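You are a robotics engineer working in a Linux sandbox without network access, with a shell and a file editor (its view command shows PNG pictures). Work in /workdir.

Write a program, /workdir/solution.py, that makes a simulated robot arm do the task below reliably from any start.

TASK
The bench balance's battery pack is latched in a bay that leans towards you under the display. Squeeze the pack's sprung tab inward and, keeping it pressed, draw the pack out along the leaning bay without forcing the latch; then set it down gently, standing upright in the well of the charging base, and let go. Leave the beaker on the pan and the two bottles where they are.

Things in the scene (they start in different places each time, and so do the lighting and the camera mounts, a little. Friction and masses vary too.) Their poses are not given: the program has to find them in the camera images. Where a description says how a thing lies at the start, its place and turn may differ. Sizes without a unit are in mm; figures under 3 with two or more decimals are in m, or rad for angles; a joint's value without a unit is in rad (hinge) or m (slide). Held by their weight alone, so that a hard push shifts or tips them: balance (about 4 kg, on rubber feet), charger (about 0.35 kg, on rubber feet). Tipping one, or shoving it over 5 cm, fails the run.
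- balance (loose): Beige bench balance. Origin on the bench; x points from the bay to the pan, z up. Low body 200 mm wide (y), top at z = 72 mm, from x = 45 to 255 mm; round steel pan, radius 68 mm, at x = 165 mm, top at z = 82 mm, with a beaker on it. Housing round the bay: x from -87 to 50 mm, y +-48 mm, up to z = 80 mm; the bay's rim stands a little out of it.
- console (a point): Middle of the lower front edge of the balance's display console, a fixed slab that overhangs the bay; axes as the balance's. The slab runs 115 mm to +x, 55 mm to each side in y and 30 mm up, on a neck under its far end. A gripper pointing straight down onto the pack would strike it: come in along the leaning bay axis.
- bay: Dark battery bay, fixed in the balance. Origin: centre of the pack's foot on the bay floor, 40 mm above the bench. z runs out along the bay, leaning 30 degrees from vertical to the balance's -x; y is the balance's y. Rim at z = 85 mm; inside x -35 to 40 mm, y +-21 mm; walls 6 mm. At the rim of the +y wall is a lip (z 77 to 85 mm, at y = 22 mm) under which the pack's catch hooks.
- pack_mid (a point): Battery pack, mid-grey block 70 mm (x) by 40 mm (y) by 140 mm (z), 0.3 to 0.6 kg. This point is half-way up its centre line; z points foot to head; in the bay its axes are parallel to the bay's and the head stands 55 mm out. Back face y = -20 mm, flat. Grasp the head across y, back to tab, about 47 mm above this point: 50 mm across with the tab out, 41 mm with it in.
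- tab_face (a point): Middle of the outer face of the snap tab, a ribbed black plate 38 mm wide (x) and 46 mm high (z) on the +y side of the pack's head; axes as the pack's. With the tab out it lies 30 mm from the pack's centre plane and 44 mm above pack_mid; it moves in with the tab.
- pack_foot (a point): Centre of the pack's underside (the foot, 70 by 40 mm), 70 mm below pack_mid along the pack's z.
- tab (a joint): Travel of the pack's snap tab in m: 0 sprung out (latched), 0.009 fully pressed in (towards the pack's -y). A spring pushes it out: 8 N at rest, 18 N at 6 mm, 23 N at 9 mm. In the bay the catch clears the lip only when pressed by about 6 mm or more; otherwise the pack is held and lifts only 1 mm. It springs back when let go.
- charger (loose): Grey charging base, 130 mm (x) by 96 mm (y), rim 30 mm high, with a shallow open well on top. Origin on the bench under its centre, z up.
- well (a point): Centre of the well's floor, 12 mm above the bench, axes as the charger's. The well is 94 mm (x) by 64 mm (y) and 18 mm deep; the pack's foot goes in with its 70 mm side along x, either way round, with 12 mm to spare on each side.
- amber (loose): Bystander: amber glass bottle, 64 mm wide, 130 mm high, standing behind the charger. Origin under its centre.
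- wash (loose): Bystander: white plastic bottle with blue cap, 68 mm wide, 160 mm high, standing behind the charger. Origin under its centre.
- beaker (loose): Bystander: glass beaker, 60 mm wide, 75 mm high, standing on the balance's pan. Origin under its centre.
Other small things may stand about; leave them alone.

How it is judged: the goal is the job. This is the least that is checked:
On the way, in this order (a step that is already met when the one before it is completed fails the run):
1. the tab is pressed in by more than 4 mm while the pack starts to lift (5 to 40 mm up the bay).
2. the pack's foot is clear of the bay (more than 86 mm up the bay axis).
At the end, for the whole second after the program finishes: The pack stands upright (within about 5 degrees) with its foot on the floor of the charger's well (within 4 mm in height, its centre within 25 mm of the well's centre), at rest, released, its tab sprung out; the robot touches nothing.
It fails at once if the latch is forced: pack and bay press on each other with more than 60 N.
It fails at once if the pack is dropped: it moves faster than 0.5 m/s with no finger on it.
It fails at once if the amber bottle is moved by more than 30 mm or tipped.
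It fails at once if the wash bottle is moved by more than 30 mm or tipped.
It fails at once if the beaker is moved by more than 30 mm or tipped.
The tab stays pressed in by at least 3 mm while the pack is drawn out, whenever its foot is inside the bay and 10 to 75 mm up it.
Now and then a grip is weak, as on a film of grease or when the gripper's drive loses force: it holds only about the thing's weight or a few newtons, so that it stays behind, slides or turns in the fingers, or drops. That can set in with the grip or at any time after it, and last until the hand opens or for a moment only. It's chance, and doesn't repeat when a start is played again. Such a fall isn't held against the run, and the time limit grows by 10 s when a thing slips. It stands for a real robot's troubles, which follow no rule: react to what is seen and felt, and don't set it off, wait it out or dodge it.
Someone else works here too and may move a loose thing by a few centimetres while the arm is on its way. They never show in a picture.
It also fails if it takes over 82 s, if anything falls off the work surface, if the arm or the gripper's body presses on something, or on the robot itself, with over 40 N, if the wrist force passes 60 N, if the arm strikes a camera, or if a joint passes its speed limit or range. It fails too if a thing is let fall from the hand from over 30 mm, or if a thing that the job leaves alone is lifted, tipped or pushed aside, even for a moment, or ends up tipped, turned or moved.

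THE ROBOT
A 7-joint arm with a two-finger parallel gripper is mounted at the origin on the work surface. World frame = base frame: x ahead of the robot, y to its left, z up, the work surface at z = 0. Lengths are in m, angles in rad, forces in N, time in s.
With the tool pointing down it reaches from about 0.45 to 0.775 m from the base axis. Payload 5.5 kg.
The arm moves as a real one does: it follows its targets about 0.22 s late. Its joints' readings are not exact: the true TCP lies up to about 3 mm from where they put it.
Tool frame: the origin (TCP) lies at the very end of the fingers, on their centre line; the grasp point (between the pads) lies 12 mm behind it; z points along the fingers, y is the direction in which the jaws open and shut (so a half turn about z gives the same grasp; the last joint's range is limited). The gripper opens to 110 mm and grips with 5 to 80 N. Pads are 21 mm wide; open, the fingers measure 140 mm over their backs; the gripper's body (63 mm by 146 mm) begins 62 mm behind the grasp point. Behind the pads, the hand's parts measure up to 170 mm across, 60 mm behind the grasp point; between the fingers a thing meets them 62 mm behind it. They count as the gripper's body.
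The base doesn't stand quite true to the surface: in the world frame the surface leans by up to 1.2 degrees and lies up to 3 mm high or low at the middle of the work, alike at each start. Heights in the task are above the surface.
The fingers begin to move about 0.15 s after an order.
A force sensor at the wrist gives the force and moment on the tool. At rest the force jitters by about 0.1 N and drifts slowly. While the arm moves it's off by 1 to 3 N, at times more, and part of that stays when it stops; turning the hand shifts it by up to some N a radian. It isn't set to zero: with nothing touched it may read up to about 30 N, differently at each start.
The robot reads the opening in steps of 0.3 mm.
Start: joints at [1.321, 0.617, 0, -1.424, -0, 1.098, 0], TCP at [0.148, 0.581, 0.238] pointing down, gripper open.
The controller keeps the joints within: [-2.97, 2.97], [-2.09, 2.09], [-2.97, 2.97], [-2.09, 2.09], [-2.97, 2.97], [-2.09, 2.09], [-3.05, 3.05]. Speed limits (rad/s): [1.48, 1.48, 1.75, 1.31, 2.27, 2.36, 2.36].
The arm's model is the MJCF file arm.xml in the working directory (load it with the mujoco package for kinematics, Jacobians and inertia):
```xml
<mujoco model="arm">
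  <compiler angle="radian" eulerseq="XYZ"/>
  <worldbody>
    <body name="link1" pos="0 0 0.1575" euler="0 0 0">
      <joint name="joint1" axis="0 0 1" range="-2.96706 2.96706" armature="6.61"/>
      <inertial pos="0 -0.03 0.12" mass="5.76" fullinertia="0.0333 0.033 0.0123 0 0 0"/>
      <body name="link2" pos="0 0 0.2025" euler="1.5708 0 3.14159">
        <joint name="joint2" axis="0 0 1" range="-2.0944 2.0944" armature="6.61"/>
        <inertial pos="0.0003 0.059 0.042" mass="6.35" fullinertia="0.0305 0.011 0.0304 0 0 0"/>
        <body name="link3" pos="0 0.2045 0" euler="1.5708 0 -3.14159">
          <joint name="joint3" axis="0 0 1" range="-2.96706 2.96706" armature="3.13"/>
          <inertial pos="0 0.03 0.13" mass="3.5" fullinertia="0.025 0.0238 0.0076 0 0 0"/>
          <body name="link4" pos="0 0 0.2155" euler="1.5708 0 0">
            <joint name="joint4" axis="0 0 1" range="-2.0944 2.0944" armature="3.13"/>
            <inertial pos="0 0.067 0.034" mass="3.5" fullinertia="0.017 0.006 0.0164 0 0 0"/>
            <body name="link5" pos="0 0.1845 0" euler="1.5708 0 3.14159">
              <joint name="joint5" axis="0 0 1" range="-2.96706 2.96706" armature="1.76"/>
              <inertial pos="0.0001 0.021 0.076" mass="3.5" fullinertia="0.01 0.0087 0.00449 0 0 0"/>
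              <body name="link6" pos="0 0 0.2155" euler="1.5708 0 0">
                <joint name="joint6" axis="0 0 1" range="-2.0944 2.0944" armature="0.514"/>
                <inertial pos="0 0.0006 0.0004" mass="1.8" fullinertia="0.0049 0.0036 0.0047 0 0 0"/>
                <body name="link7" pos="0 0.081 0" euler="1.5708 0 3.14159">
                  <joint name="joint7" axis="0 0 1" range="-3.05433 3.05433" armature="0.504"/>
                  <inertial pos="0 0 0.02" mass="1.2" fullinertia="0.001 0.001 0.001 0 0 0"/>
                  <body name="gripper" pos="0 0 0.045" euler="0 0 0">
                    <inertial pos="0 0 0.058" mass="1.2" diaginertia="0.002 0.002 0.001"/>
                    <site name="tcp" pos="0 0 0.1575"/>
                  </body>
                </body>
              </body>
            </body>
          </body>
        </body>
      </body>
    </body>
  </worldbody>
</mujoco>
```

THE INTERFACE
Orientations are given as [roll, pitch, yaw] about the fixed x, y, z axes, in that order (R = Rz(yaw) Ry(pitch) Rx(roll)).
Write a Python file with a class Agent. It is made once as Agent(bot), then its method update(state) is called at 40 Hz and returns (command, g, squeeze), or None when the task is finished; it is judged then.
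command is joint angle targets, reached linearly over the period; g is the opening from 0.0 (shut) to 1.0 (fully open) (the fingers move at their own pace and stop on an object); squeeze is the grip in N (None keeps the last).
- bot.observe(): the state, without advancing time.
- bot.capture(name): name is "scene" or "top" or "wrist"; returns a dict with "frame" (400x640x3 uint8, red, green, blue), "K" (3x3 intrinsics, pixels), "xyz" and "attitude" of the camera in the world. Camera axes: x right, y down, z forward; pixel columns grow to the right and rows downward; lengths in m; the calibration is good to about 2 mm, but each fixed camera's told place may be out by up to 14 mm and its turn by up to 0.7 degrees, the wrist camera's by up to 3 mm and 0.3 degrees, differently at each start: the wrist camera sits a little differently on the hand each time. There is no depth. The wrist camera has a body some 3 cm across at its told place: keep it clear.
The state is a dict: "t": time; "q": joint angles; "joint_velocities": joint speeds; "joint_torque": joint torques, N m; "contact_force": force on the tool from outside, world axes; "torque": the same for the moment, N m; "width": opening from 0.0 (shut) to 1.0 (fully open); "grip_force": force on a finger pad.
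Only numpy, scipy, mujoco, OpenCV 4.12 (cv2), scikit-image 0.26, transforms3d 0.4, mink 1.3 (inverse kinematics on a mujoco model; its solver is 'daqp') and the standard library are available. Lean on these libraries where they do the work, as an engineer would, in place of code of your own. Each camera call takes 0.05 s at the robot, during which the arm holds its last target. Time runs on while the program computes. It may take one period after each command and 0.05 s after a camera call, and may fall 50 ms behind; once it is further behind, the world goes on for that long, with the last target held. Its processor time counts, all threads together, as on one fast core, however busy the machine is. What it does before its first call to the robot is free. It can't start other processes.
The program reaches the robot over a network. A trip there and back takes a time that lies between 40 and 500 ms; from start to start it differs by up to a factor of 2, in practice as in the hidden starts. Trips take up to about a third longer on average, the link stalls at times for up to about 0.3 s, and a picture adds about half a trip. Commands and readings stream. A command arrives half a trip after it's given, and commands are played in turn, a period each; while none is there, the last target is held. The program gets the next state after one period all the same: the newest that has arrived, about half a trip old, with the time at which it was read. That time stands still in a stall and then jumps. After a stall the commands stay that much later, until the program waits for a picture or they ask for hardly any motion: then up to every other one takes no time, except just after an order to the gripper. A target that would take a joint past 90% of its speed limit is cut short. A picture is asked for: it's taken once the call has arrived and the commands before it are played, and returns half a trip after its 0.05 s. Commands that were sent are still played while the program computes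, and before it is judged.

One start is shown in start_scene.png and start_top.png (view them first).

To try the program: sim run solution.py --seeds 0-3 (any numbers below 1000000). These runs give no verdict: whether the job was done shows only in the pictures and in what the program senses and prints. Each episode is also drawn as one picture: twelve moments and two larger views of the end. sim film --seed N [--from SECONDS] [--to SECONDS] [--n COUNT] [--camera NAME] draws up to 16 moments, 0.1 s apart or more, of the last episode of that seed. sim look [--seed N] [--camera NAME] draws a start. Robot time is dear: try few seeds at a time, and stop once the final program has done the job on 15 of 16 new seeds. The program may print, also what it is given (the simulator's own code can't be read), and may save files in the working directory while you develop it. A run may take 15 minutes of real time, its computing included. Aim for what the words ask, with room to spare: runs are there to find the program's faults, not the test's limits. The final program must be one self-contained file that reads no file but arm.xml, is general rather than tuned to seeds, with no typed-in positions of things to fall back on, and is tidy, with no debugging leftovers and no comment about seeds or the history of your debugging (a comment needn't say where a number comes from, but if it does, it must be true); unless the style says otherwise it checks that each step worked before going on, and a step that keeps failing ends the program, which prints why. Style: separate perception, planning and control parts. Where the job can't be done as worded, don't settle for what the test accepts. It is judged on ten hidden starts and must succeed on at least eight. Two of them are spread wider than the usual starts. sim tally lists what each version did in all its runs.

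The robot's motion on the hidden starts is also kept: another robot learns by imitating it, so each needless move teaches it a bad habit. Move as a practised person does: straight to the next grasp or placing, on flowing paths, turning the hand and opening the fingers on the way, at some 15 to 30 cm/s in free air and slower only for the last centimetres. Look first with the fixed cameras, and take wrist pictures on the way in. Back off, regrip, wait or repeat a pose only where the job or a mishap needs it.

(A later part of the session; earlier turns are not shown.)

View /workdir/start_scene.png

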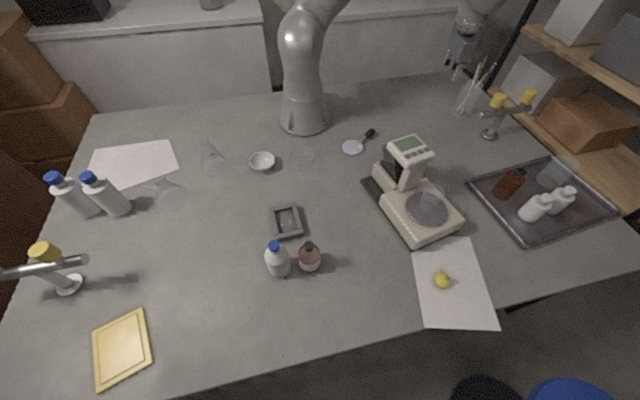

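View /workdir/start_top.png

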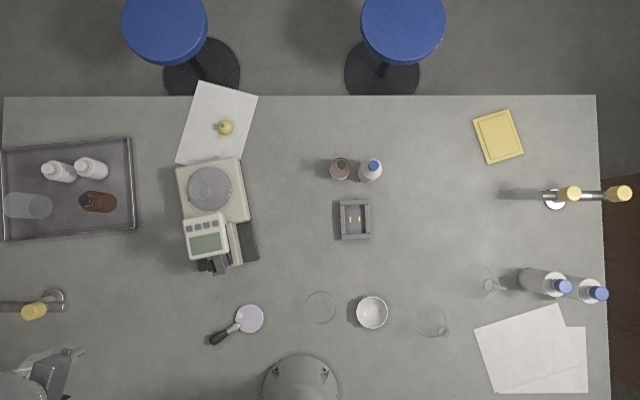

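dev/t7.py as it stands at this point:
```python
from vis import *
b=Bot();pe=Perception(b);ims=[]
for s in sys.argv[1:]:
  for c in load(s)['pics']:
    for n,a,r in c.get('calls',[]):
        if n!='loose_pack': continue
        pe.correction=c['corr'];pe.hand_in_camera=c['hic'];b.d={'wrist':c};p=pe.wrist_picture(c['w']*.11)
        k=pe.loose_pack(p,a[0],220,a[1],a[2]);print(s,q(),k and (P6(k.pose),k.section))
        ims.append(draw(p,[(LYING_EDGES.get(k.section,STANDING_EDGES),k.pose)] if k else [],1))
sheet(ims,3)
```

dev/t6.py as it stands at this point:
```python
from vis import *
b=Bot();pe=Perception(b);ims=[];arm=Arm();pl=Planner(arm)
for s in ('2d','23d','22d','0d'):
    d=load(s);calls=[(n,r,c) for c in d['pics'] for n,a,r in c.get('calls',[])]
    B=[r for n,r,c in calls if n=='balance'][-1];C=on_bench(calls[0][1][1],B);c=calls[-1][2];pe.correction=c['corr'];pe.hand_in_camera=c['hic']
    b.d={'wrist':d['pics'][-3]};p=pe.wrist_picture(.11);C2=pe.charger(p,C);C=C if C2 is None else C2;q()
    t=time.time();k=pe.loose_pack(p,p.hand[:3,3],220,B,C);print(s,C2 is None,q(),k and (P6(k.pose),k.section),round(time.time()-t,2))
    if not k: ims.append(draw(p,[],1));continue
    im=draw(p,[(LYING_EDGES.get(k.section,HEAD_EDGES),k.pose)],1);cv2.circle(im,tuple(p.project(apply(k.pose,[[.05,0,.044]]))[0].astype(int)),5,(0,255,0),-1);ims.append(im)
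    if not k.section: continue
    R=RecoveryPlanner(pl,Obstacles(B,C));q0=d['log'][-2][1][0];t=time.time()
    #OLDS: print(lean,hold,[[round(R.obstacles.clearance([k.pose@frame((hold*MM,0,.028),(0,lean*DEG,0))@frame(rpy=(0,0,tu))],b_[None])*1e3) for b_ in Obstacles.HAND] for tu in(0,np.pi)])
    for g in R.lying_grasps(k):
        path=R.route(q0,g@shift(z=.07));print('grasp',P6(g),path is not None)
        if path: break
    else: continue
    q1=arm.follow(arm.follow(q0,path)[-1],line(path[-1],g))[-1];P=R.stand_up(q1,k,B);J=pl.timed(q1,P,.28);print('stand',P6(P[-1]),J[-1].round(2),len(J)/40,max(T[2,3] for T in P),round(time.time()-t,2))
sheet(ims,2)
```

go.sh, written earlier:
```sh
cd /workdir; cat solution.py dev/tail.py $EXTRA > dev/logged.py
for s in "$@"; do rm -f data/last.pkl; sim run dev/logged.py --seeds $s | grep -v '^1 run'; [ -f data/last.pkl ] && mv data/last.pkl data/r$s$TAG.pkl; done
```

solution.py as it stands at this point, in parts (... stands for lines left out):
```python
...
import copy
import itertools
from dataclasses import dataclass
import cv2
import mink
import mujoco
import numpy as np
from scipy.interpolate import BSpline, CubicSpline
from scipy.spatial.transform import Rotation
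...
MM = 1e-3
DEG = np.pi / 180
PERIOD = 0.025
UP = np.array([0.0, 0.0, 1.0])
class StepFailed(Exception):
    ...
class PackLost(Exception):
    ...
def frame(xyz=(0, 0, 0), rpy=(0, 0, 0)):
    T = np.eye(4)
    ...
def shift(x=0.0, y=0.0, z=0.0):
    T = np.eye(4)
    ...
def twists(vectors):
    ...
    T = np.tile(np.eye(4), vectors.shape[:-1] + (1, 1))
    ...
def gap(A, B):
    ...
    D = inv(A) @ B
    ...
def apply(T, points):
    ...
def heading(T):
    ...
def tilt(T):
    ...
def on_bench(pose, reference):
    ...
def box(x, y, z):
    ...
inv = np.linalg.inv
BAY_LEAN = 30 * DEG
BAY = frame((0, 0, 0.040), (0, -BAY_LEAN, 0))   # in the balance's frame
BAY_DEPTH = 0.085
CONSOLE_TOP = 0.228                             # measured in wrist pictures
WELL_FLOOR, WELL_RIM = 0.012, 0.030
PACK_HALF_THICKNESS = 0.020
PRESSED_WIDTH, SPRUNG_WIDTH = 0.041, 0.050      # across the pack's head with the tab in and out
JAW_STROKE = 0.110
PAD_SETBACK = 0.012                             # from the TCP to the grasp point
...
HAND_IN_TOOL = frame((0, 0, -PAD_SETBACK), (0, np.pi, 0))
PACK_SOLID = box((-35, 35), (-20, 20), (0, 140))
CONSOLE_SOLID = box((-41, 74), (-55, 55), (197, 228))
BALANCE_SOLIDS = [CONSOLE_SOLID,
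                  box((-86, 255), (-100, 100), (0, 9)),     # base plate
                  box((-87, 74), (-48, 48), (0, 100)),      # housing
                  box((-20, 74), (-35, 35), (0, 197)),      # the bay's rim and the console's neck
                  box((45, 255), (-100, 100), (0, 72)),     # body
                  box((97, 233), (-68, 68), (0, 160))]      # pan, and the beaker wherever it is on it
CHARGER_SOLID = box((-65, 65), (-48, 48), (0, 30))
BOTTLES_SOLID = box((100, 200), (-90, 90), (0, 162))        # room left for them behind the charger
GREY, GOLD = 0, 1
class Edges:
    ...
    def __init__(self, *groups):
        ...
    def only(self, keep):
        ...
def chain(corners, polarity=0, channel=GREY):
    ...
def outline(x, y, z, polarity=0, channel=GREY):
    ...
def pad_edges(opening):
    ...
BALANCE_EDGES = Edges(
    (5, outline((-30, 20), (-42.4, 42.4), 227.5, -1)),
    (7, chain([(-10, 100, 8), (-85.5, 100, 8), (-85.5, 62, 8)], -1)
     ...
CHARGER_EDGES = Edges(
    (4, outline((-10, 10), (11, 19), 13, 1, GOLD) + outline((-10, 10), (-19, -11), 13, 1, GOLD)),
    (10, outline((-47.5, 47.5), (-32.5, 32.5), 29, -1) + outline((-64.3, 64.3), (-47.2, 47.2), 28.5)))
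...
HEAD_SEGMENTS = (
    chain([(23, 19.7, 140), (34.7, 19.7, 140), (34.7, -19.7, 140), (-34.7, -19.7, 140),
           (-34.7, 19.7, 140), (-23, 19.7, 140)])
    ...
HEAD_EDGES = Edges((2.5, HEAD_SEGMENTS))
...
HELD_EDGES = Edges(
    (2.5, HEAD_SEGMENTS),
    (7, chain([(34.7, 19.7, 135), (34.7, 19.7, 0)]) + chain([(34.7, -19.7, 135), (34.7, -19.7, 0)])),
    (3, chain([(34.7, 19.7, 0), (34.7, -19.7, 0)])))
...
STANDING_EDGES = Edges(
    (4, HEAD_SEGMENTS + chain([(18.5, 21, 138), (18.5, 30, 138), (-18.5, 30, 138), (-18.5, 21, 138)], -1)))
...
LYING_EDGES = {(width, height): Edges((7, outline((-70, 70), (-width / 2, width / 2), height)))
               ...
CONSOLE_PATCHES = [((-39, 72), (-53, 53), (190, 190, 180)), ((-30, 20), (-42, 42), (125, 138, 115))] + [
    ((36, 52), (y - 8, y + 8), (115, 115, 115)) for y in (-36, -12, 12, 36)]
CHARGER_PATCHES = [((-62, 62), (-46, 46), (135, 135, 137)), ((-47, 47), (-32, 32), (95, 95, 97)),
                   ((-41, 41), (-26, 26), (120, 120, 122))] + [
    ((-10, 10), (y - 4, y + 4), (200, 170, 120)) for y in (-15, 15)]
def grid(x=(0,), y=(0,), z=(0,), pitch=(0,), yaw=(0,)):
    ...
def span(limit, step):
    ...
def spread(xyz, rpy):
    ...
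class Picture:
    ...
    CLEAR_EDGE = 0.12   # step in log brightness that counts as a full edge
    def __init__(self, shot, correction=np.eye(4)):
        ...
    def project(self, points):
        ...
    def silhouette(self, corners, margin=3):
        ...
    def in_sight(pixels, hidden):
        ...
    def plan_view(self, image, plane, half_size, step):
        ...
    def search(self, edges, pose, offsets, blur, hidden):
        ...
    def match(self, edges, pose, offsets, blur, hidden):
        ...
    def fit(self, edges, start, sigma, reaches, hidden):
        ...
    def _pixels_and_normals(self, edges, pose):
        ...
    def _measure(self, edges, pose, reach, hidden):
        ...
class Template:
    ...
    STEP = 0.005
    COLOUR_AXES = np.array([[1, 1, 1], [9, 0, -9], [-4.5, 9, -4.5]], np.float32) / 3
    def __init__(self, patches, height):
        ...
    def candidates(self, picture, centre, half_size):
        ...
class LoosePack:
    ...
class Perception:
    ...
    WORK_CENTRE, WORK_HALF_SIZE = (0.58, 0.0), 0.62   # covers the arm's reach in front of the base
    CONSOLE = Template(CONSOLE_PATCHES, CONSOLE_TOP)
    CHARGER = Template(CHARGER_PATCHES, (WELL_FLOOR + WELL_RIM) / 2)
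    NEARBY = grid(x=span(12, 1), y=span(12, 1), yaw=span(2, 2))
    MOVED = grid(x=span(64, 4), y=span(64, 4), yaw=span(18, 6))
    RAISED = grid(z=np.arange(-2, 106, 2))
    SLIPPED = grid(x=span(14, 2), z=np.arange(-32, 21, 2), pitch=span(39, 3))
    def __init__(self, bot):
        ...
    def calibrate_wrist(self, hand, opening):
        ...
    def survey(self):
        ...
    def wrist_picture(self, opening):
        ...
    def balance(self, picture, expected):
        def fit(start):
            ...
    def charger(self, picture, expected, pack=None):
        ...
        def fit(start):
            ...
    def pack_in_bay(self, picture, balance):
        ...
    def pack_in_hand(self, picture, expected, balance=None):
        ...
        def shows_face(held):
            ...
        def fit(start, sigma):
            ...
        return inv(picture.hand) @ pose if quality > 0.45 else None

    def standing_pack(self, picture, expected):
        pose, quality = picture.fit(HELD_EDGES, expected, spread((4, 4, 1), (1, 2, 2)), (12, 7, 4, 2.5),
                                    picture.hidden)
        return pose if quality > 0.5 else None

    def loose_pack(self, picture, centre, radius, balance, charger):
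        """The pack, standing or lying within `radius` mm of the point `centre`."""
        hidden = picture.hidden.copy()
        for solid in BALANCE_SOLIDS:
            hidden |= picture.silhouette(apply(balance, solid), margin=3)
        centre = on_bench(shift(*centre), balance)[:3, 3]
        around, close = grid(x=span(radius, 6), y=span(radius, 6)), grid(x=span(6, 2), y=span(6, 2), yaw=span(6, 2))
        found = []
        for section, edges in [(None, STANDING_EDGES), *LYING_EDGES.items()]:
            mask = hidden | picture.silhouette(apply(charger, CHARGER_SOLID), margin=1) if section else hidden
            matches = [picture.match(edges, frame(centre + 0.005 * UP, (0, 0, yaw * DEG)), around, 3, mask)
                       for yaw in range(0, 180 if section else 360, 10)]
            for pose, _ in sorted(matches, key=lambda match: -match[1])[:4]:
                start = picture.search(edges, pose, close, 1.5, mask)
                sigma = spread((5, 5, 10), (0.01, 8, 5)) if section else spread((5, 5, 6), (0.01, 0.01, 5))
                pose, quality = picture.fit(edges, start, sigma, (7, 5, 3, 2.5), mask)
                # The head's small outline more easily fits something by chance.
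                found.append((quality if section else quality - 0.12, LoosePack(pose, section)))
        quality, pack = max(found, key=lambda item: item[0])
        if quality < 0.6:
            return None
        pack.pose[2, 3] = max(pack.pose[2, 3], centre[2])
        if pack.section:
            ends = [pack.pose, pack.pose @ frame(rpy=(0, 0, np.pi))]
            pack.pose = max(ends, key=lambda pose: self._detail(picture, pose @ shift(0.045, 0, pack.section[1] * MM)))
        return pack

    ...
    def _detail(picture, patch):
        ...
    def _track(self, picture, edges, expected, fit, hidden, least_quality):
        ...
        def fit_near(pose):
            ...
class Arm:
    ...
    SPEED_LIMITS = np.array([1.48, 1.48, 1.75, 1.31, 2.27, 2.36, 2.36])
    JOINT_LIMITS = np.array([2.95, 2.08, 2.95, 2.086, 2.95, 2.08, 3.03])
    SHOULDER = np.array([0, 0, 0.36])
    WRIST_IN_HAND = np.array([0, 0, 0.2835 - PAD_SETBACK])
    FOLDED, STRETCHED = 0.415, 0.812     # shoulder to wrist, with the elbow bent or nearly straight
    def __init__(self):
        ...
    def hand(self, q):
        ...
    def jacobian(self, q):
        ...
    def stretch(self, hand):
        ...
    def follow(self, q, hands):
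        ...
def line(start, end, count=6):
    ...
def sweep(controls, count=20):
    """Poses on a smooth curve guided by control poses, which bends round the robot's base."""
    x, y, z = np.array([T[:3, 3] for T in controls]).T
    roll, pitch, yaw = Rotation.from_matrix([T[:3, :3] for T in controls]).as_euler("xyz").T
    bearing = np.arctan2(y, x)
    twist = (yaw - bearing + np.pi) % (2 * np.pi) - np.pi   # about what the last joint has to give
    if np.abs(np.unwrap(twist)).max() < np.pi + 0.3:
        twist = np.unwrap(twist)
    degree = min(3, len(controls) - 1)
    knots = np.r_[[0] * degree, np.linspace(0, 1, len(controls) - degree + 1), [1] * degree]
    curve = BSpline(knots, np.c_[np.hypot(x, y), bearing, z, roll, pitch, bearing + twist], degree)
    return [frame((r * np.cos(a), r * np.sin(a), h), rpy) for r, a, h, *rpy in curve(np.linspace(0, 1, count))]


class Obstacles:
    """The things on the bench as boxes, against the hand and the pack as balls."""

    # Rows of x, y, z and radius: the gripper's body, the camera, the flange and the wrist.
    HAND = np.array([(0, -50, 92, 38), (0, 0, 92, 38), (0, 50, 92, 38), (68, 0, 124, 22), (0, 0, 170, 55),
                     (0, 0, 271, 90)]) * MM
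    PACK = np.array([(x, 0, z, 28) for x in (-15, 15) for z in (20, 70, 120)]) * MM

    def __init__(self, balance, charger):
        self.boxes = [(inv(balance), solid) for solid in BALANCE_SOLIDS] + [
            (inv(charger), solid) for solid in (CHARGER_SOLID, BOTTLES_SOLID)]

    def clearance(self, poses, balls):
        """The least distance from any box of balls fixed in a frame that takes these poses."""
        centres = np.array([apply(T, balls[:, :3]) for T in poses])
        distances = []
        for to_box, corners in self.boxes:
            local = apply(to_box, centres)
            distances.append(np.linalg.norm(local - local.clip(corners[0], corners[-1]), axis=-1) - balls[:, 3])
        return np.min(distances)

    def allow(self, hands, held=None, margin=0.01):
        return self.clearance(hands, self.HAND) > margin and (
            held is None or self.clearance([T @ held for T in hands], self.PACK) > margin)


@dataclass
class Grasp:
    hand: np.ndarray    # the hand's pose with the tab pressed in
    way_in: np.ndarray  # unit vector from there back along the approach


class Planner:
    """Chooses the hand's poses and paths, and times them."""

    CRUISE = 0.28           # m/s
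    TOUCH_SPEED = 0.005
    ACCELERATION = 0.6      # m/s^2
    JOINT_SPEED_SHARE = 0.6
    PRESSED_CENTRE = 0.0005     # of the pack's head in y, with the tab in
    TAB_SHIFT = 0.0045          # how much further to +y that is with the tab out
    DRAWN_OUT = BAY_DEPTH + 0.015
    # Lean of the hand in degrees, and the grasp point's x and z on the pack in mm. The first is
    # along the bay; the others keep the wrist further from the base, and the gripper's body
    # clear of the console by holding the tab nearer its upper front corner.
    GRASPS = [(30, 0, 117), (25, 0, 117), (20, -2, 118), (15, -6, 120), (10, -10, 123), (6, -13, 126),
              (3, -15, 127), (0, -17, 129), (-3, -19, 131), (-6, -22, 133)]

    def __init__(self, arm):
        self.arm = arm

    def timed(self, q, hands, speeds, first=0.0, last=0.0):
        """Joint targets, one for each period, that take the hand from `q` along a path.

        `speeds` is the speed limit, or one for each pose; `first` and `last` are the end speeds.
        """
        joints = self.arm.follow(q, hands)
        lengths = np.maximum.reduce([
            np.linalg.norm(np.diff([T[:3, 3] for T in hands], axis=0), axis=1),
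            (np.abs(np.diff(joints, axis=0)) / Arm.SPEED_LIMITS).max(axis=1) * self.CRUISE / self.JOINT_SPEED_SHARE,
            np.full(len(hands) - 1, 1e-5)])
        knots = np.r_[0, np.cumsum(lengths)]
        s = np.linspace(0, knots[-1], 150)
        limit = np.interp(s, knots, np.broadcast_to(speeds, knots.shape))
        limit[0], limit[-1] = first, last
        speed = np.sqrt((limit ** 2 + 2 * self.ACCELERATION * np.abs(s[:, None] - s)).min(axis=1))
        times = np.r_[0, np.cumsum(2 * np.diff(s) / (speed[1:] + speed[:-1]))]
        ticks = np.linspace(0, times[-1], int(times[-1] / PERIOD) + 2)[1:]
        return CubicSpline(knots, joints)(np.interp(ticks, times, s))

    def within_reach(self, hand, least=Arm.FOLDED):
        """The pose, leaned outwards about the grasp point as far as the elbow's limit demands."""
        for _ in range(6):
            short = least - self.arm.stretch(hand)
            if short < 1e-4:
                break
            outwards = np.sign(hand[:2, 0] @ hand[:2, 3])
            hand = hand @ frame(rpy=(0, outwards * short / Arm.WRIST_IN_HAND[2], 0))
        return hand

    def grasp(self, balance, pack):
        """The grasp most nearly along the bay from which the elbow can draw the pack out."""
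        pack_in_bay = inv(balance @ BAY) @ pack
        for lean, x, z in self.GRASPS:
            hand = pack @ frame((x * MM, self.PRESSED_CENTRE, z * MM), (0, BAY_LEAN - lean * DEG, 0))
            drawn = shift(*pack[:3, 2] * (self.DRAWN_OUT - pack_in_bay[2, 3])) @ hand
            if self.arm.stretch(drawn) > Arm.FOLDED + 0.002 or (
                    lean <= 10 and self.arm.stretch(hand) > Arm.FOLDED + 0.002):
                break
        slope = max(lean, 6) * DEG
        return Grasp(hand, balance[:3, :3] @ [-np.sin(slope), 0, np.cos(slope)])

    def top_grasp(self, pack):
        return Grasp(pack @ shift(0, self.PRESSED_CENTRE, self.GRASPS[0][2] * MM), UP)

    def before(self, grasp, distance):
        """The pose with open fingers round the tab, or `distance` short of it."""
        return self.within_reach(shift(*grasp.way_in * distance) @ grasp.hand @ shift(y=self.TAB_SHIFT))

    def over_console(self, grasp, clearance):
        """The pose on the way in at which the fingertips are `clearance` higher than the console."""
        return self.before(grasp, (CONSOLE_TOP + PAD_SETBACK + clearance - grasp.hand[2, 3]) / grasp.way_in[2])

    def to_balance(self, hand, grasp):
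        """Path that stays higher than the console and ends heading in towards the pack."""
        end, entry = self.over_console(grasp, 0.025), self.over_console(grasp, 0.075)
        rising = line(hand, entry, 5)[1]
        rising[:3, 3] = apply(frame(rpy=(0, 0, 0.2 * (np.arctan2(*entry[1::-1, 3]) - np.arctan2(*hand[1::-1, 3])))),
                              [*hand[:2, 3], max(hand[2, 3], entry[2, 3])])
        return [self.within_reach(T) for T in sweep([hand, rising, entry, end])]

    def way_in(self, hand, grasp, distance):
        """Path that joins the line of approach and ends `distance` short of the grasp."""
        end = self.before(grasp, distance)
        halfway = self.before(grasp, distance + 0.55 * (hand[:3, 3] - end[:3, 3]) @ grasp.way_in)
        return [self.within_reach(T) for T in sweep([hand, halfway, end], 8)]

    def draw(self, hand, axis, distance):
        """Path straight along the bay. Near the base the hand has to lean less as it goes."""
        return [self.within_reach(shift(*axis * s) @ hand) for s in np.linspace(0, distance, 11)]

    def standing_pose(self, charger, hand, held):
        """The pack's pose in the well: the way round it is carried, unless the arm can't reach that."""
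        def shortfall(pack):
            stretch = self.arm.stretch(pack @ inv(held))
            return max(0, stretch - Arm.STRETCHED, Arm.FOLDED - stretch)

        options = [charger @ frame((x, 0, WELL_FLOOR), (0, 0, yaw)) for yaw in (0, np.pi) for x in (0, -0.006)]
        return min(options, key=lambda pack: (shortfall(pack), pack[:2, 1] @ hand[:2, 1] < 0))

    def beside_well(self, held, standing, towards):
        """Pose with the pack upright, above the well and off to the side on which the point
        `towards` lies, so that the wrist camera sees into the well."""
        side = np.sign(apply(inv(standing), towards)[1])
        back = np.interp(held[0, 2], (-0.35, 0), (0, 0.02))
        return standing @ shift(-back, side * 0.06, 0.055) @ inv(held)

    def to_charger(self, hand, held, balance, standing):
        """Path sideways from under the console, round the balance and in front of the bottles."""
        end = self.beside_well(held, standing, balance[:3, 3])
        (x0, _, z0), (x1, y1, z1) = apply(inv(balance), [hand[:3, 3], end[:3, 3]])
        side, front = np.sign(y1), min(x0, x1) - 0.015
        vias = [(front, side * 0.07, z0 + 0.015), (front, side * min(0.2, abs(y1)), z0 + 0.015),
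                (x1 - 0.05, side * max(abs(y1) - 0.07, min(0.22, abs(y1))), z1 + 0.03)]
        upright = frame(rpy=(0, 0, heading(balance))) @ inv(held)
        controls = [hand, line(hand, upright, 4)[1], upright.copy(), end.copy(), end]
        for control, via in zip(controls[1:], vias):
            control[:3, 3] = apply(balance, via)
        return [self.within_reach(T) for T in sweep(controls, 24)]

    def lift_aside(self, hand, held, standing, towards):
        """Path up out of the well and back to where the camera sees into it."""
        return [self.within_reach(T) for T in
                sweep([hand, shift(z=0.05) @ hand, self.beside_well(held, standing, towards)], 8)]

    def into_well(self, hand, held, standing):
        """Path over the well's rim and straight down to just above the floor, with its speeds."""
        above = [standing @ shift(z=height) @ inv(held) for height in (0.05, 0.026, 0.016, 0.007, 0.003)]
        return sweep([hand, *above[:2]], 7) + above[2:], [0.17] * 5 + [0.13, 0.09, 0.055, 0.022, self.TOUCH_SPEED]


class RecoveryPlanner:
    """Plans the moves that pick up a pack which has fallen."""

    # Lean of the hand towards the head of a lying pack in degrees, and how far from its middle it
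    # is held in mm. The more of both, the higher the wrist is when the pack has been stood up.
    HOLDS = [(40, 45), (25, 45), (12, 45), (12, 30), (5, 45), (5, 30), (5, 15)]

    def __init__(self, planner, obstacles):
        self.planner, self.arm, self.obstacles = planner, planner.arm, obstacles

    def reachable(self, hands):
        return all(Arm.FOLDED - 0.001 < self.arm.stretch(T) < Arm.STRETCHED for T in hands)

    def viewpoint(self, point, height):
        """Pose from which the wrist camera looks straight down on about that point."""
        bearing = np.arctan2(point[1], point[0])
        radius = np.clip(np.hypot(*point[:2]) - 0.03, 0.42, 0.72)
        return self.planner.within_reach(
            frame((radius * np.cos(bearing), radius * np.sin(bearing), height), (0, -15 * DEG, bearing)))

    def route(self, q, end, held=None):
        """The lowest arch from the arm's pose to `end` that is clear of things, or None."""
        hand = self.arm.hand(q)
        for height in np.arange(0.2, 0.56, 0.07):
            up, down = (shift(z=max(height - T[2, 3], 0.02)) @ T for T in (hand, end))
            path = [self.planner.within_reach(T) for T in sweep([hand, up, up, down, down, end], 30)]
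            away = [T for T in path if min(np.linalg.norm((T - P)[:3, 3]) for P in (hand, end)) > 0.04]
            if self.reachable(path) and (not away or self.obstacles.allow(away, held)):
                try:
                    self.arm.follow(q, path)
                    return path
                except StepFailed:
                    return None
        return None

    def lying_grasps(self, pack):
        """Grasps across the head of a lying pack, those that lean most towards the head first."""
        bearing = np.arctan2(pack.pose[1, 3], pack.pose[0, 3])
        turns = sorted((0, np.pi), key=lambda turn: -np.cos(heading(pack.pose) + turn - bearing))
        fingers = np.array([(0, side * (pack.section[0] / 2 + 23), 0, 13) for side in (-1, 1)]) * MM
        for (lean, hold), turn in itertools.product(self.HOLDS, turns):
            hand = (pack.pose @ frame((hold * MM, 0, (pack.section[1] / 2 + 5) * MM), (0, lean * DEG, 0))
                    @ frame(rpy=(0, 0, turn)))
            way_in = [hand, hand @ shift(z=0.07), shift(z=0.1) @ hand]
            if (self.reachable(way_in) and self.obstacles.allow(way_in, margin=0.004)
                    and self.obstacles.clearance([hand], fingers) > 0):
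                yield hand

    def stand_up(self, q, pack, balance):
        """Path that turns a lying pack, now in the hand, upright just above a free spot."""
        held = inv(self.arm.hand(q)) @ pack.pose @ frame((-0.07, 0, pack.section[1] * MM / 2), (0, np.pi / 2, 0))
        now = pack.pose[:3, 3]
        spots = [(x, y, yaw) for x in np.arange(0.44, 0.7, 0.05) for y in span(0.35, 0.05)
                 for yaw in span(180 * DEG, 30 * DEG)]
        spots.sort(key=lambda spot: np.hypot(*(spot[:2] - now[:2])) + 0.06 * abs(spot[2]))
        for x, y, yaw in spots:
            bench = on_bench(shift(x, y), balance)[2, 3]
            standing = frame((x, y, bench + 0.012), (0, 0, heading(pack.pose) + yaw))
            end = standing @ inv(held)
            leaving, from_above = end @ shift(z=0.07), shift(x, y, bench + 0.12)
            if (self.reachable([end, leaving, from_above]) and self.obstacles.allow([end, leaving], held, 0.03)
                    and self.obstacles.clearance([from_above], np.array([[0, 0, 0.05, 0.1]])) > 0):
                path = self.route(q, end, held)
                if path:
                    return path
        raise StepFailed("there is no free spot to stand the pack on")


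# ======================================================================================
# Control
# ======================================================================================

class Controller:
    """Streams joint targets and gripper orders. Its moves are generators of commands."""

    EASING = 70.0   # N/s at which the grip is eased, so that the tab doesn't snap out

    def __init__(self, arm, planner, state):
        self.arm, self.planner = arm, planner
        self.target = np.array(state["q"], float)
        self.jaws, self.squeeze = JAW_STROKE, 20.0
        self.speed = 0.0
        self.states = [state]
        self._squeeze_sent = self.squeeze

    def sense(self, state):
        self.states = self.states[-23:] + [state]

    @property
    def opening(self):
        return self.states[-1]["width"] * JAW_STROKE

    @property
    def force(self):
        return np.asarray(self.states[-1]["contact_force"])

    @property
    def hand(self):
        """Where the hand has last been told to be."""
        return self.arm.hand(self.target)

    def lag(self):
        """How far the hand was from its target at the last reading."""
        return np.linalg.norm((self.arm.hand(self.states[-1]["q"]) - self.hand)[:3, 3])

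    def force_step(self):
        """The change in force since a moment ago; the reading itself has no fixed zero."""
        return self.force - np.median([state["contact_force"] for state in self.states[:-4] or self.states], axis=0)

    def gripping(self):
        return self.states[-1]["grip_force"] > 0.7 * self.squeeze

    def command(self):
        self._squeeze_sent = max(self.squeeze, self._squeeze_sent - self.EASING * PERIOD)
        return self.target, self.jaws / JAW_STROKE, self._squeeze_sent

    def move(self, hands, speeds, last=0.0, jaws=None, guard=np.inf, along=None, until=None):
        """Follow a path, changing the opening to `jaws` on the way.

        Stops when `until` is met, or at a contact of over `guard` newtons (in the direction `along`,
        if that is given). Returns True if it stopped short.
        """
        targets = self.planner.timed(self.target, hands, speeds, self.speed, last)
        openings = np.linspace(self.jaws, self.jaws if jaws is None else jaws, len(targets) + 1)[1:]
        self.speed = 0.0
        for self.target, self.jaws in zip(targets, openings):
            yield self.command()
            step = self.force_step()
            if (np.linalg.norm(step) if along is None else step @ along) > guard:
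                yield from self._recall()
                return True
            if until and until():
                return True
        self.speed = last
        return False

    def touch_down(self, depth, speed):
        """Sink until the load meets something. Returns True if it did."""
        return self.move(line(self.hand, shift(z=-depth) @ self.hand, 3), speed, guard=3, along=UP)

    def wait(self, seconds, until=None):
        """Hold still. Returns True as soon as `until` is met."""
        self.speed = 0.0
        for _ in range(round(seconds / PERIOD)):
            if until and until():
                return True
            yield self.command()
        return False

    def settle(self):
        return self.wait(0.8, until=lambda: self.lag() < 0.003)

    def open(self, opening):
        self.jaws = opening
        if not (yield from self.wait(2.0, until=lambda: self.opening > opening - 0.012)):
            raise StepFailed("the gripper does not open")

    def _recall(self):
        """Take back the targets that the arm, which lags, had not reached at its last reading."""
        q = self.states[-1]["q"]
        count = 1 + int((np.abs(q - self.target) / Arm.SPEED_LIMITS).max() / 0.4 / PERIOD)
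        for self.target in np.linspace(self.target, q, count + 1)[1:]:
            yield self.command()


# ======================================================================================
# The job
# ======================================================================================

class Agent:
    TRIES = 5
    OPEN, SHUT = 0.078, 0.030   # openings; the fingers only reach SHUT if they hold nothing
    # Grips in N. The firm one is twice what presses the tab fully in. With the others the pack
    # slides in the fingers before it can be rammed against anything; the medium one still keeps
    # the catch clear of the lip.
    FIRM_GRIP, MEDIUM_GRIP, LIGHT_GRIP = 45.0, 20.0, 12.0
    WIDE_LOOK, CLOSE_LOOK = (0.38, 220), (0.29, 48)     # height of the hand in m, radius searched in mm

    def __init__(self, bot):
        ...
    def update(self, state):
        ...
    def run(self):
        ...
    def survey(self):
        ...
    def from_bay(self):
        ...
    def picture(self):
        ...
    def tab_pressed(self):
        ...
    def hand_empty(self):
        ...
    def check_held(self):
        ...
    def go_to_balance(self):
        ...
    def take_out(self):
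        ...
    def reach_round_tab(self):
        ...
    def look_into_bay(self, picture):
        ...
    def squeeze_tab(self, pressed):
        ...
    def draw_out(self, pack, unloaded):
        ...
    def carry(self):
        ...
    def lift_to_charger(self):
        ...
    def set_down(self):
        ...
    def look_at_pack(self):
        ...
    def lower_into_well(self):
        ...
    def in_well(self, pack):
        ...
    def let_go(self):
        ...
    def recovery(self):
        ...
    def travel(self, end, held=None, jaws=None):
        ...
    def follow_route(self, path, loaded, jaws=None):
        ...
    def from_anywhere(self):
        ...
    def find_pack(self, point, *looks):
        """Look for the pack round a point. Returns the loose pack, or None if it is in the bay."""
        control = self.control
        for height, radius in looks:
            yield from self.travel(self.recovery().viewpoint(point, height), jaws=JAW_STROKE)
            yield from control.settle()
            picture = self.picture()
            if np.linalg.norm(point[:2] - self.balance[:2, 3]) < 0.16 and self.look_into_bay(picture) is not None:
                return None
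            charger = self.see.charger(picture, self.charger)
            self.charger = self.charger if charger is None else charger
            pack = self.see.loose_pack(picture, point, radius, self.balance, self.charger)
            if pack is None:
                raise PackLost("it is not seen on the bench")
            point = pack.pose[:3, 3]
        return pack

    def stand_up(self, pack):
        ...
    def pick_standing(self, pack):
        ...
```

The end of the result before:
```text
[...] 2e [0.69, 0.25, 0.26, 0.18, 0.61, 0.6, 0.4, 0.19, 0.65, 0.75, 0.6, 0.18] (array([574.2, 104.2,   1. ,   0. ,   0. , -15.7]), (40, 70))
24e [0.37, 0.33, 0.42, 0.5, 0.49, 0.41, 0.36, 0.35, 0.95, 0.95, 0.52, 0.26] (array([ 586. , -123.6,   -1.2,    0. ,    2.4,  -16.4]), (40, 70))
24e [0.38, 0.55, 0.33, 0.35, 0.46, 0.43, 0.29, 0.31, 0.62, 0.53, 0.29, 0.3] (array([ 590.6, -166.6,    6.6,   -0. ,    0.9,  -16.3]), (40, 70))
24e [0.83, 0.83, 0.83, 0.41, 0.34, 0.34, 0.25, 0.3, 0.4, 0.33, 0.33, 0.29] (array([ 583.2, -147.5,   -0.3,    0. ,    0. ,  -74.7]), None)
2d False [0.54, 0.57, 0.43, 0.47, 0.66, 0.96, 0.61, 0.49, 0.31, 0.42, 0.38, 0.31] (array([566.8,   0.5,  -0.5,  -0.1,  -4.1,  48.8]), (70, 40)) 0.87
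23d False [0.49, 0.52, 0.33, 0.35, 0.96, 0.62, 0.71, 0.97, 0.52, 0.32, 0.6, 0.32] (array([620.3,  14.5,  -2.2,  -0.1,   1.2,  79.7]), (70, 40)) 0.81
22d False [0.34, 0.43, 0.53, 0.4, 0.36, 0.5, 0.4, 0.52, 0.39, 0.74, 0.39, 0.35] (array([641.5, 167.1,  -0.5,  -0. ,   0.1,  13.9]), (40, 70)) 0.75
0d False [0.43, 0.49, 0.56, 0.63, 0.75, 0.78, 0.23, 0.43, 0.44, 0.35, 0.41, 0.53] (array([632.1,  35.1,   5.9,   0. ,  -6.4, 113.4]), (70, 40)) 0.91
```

```bash
cd /workdir; python - <<'E'
s=open('dev/p1.py').read()
a=s.index("    def loose_pack");b=s.index("        pack.pose[2, 3] = max")
s=s[:a]+'''    def loose_pack(self, picture, centre, radius, least_quality, balance, charger):
        """The pack, standing or lying within about `radius` mm of the point `centre`."""
        off_balance = picture.hidden.copy()
        for solid in BALANCE_SOLIDS:
            off_balance |= picture.silhouette(apply(balance, solid))
        off_both = off_balance | picture.silhouette(apply(charger, CHARGER_SOLID), margin=1)
        centre = on_bench(shift(*centre), balance)[:3, 3]
        around = grid(x=span(radius, 6), y=span(radius, 6))

        def fits(edges, turns, slides, sigma, hidden):
            matches = [picture.match(edges, frame(centre + 0.005 * UP, (0, 0, yaw * DEG)), around, 3, hidden)
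                       for yaw in range(0, turns, 10)]
            for (pose, _), slide in itertools.product(sorted(matches, key=lambda match: -match[1])[:4], slides):
                near = grid(x=slide + span(14, 2), y=span(6, 2), yaw=span(6, 2))
                yield picture.fit(edges, picture.search(edges, pose, near, 1.5, hidden), sigma, (7, 5, 3, 2.5), hidden)

        # The head's small outline more easily fits something by chance, so it counts for less.
        found = [(quality - 0.05, LoosePack(pose, None))
                 for pose, quality in fits(STANDING_EDGES, 360, (0,), spread((5, 5, 6), (0.01, 0.01, 5)), off_balance)]
        # A lying pack may rest on something with one end, and its seam can pass for an end.
        found += [(quality, LoosePack(pose, section)) for section, edges in LYING_EDGES.items()
                  for pose, quality in fits(edges, 180, (-40, 0, 40), spread((5, 5, 10), (0.01, 8, 5)), off_both)]
        quality, pack = max(found, key=lambda item: item[0])
        if quality < least_quality:
            return None
'''+s[b:]
open('dev/p1.py','w').write(s)
s=open('dev/p3.py').read()
s=s.replace("    WIDE_LOOK, CLOSE_LOOK = (0.38, 220), (0.29, 48)     # height of the hand in m, radius searched in mm\n","    # Looks for a fallen pack: the hand's height in m, the radius searched in mm, the least fit accepted.\n    WIDE_LOOK, CLOSE_LOOK = (0.38, 220, 0.6), (0.29, 48, 0.7)\n").replace("for height, radius in looks","for height, radius, least_quality in looks").replace("point, radius, self.balance","point, radius, least_quality, self.balance")
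open('dev/p3.py','w').write(s)
E
sed -i 's/220,/220,.6,/' dev/t6.py dev/t7.py; cat dev/p[0-3].py > solution.py; python dev/t7.py 2e 24e | sed 's/\[0.*\] (a//'; python dev/t6.py | grep False| sed 's/\[0.*\] (a//'; EXTRA=dev/drop2.py TAG=f bash dev/go.sh 2 24 23 2>&1 | sed 's/(forces.*limit)//; s/array//g' | cut -c1-130
```

```text
2e rray([621.3, -21. ,   1.7,   0. ,   4.8, -57.4]), (70, 40))
2e rray([623.6, -27.3,  -1.4,   0. ,  -1.1, -60.4]), (70, 40))
2e rray([ 437.9,   52.5,    0. ,   -0. ,   -0. , -149.4]), None)
2e rray([574.2, 104.2,   1. ,   0. ,   0. , -15.7]), (40, 70))
24e rray([ 586. , -123.6,   -1.2,    0. ,    2.4,  -16.4]), (40, 70))
24e rray([ 590.6, -166.6,    6.6,   -0. ,    0.9,  -16.3]), (40, 70))
24e rray([ 583.2, -147.5,   -0.3,    0. ,    0. ,  -74.7]), None)
2d False rray([567.6,   1.7,   0.7,   0.3,  -6.8,  48.6]), (70, 40)) 1.11
23d False rray([619.9,  15.6,  -2.2,  -0. ,   0.3,  79.5]), (70, 40)) 1.11
22d False rray([641.5, 167.1,  -0.5,  -0. ,   0.1,  13.9]), (40, 70)) 1.11
0d False rray([643. ,   9.1,   1.3,  -0. ,   5.1, -66.6]), (70, 40)) 0.92
seed 2: ran (37.2 s, 1.08 s of it while the program computed)
  peaks : {'wrist_N': 22.04, 'joint_speed': 0.6}
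  printed:
    0.0 survey [([615.9, 174.8,   0. ,  -0. ,   0. , -16.2]), ([ 570.7, -161.2,    0. ,   -0. ,    0. ,  -18. ])] [0.9, 0.9, 0.92,
    2.9 balance [607.3 167.3  -3.8  -0.5  -0.5 -16.1] [1.0]
    2.9 pack_in_bay [-0.2  0.9 -1.5 -0.1 -0.1  0. ] [0.94]
    3.7 balance [606.9 168.1  -4.6  -0.7  -0.4 -16.2] [1.0]
    3.7 pack_in_bay [ 0.4  0.1 -0.3 -0.  -0.2  0.1] [0.98]
    6.8 pack_in_hand [  0.3   0.3 117.5  -0.1  -0.4  -0. ] [0.9]
    DROP at 26
    Looking for the pack: it slipped out of the fingers.
    10.0 charger [ 561.3 -167.5   -1.    -0.6   -0.4  -17.6] [0.94]
    (70, 40)
    10.0 loose_pack [613.9 -12.3   3.7  -0.4   6.7 -53.8] [0.3, 0.39, 0.14, 0.18, 0.3, 0.33, 0.37, 0.43, 0.26, 0.22, 0.42, 0.21]
    12.2 charger [ 561.1 -168.    -1.5   -0.7   -0.4  -17.5] [0.77, 0.77]
    (70, 40)
    12.2 loose_pack [623.2 -26.7   0.7  -0.   -0.7 -57.3] [0.3, 0.11, 0.54, 0.21, 0.45, 0.47, 0.31, 0.2, 0.27, 0.4, 0.33, 0.24]
    25.3 charger [ 561.  -166.7   -1.3   -0.7   -0.5  -17.6] [0.96]
    None
    25.3 loose_pack [ 439.4   49.9   -2.8    0.     0.  -147.1] [0.25, 0.24, 0.17, 0.51, 0.69, 0.35, 0.28, 0.22, 0.23, 0.29, 0.26,
    31.9 pack_in_hand [ -0.3   0.6 117.5  -0.2  -0.1  -0.2] [0.79]
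    31.9 charger [ 560.3 -166.    -1.9   -0.7   -0.5  -18.3] [0.8, 0.8]
    34.4 pack_in_hand [ -0.2   3.5 117.6  -0.1   0.1  -0.2] [0.93]
    35.7 standing_pack [ 560.6 -163.2    9.9    0.3    0.2  161.4] [0.82]
    The pack stands in the charger's well.
seed 2 drawn, picture: /workdir/pics/film_35_2.png
seed 24: ran (28.6 s, 1.04 s of it while the program computed)
  peaks : {'wrist_N': 22.06, 'joint_speed': 0.6}
  printed:
    0.0 survey [([ 527.3, -324. ,    0. ,    0. ,    0. ,    0.2]), ([591.6, 145.4,  -0. ,   0. ,   0. , -16.5])] [0.96, 0.96, 0.5
    5.0 balance [ 532.5 -340.5   -1.3   -0.4   -0.2    0.8] [0.99]
    5.0 pack_in_bay [ 0.6  0.3 -0.  -0.   0.  -0. ] [0.9]
    5.9 balance [ 530.  -340.5   -1.8   -0.4    0.4    0.8] [0.96]
    5.9 pack_in_bay [-0.1 -0.1 -4.   0.  -0.3 -0.1] [0.87]
    9.3 pack_in_hand [  0.9   0.4 117.4   0.1   0.9   0. ] [0.71]
    DROP at 49
    Looking for the pack: it slipped out of the fingers.
    13.3 charger [600.8 130.   -6.8  -0.5   0.3 -16. ] [0.88]
    (40, 70)
    13.3 loose_pack [ 594.5 -145.1   -2.3    0.     1.4  -23.1] [0.4, 0.96, 0.38, 0.85, 0.95, 0.44, 0.19, 0.57, 0.28, 0.14, 0.33, 
    15.8 charger [598.5 131.9  -6.9  -0.6   0.3 -15.1] [0.6, 0.61]
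    (40, 70)
    15.8 loose_pack [ 593.9 -146.3   -3.6    0.     0.9  -22.9] [0.36, 0.54, 0.34, 0.17, 0.32, 0.2, 0.21, 0.32, 0.25, 0.42, 0.95, 
    Giving up: there is no clear way to [ 0.56 -0.14  0.29].
seed 24 drawn, picture: /workdir/pics/film_36_24.png
seed 23: ran (23.87 s, 0.96 s of it while the program computed)
  peaks : {'wrist_N': 22.97, 'joint_speed': 0.6}
  printed:
    0.0 survey [([657.5, 198.5,   0. ,  -0. ,   0. , -16.3]), ([ 636. , -117. ,   -0. ,   -0. ,    0. ,  -11.5])] [0.94, 0.94, 0.9
    2.8 balance [653.5 203.8  -4.1  -0.6  -0.3 -15.2] [0.93]
    2.8 pack_in_bay [ 0.5  0.1  0.1 -0.  -0.   0. ] [0.87]
    3.7 balance [654.  204.2  -4.3  -0.6  -0.6 -15.1] [0.93]
    3.7 pack_in_bay [ 0.3  0.  -0.2 -0.   0.1 -0. ] [0.94]
    6.6 pack_in_hand [ -0.1   0.4 117.6  -0.   -0.4  -0. ] [0.85]
    DROP at 24
    Looking for the pack: it slipped out of the fingers.
    10.1 charger [ 635.  -110.9   -0.5   -0.7   -0.5  -10.9] [0.64, 0.67]
    (70, 40)
    10.1 loose_pack [561.6 -22.    5.9   0.    0.1 -43.9] [0.2, 0.32, 0.11, 0.3, 0.43, 0.25, 0.41, 0.28, 0.38, 0.38, 0.54, 0.73]
    12.2 charger [ 632.7 -110.    -0.8   -0.7   -0.5  -10.6] [0.71, 0.71]
    (40, 70)
    12.2 loose_pack [568.2 -24.2   6.5  -0.    0.7 -42.5] [0.24, 0.49, 0.3, 0.6, 0.79, 0.41, 0.32, 0.62, 0.39, 0.37, 0.26, 0.13]
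    Giving up: there is no clear way to [0.51 0.05 0.29].
seed 23 drawn, picture: /workdir/pics/film_37_23.png
```

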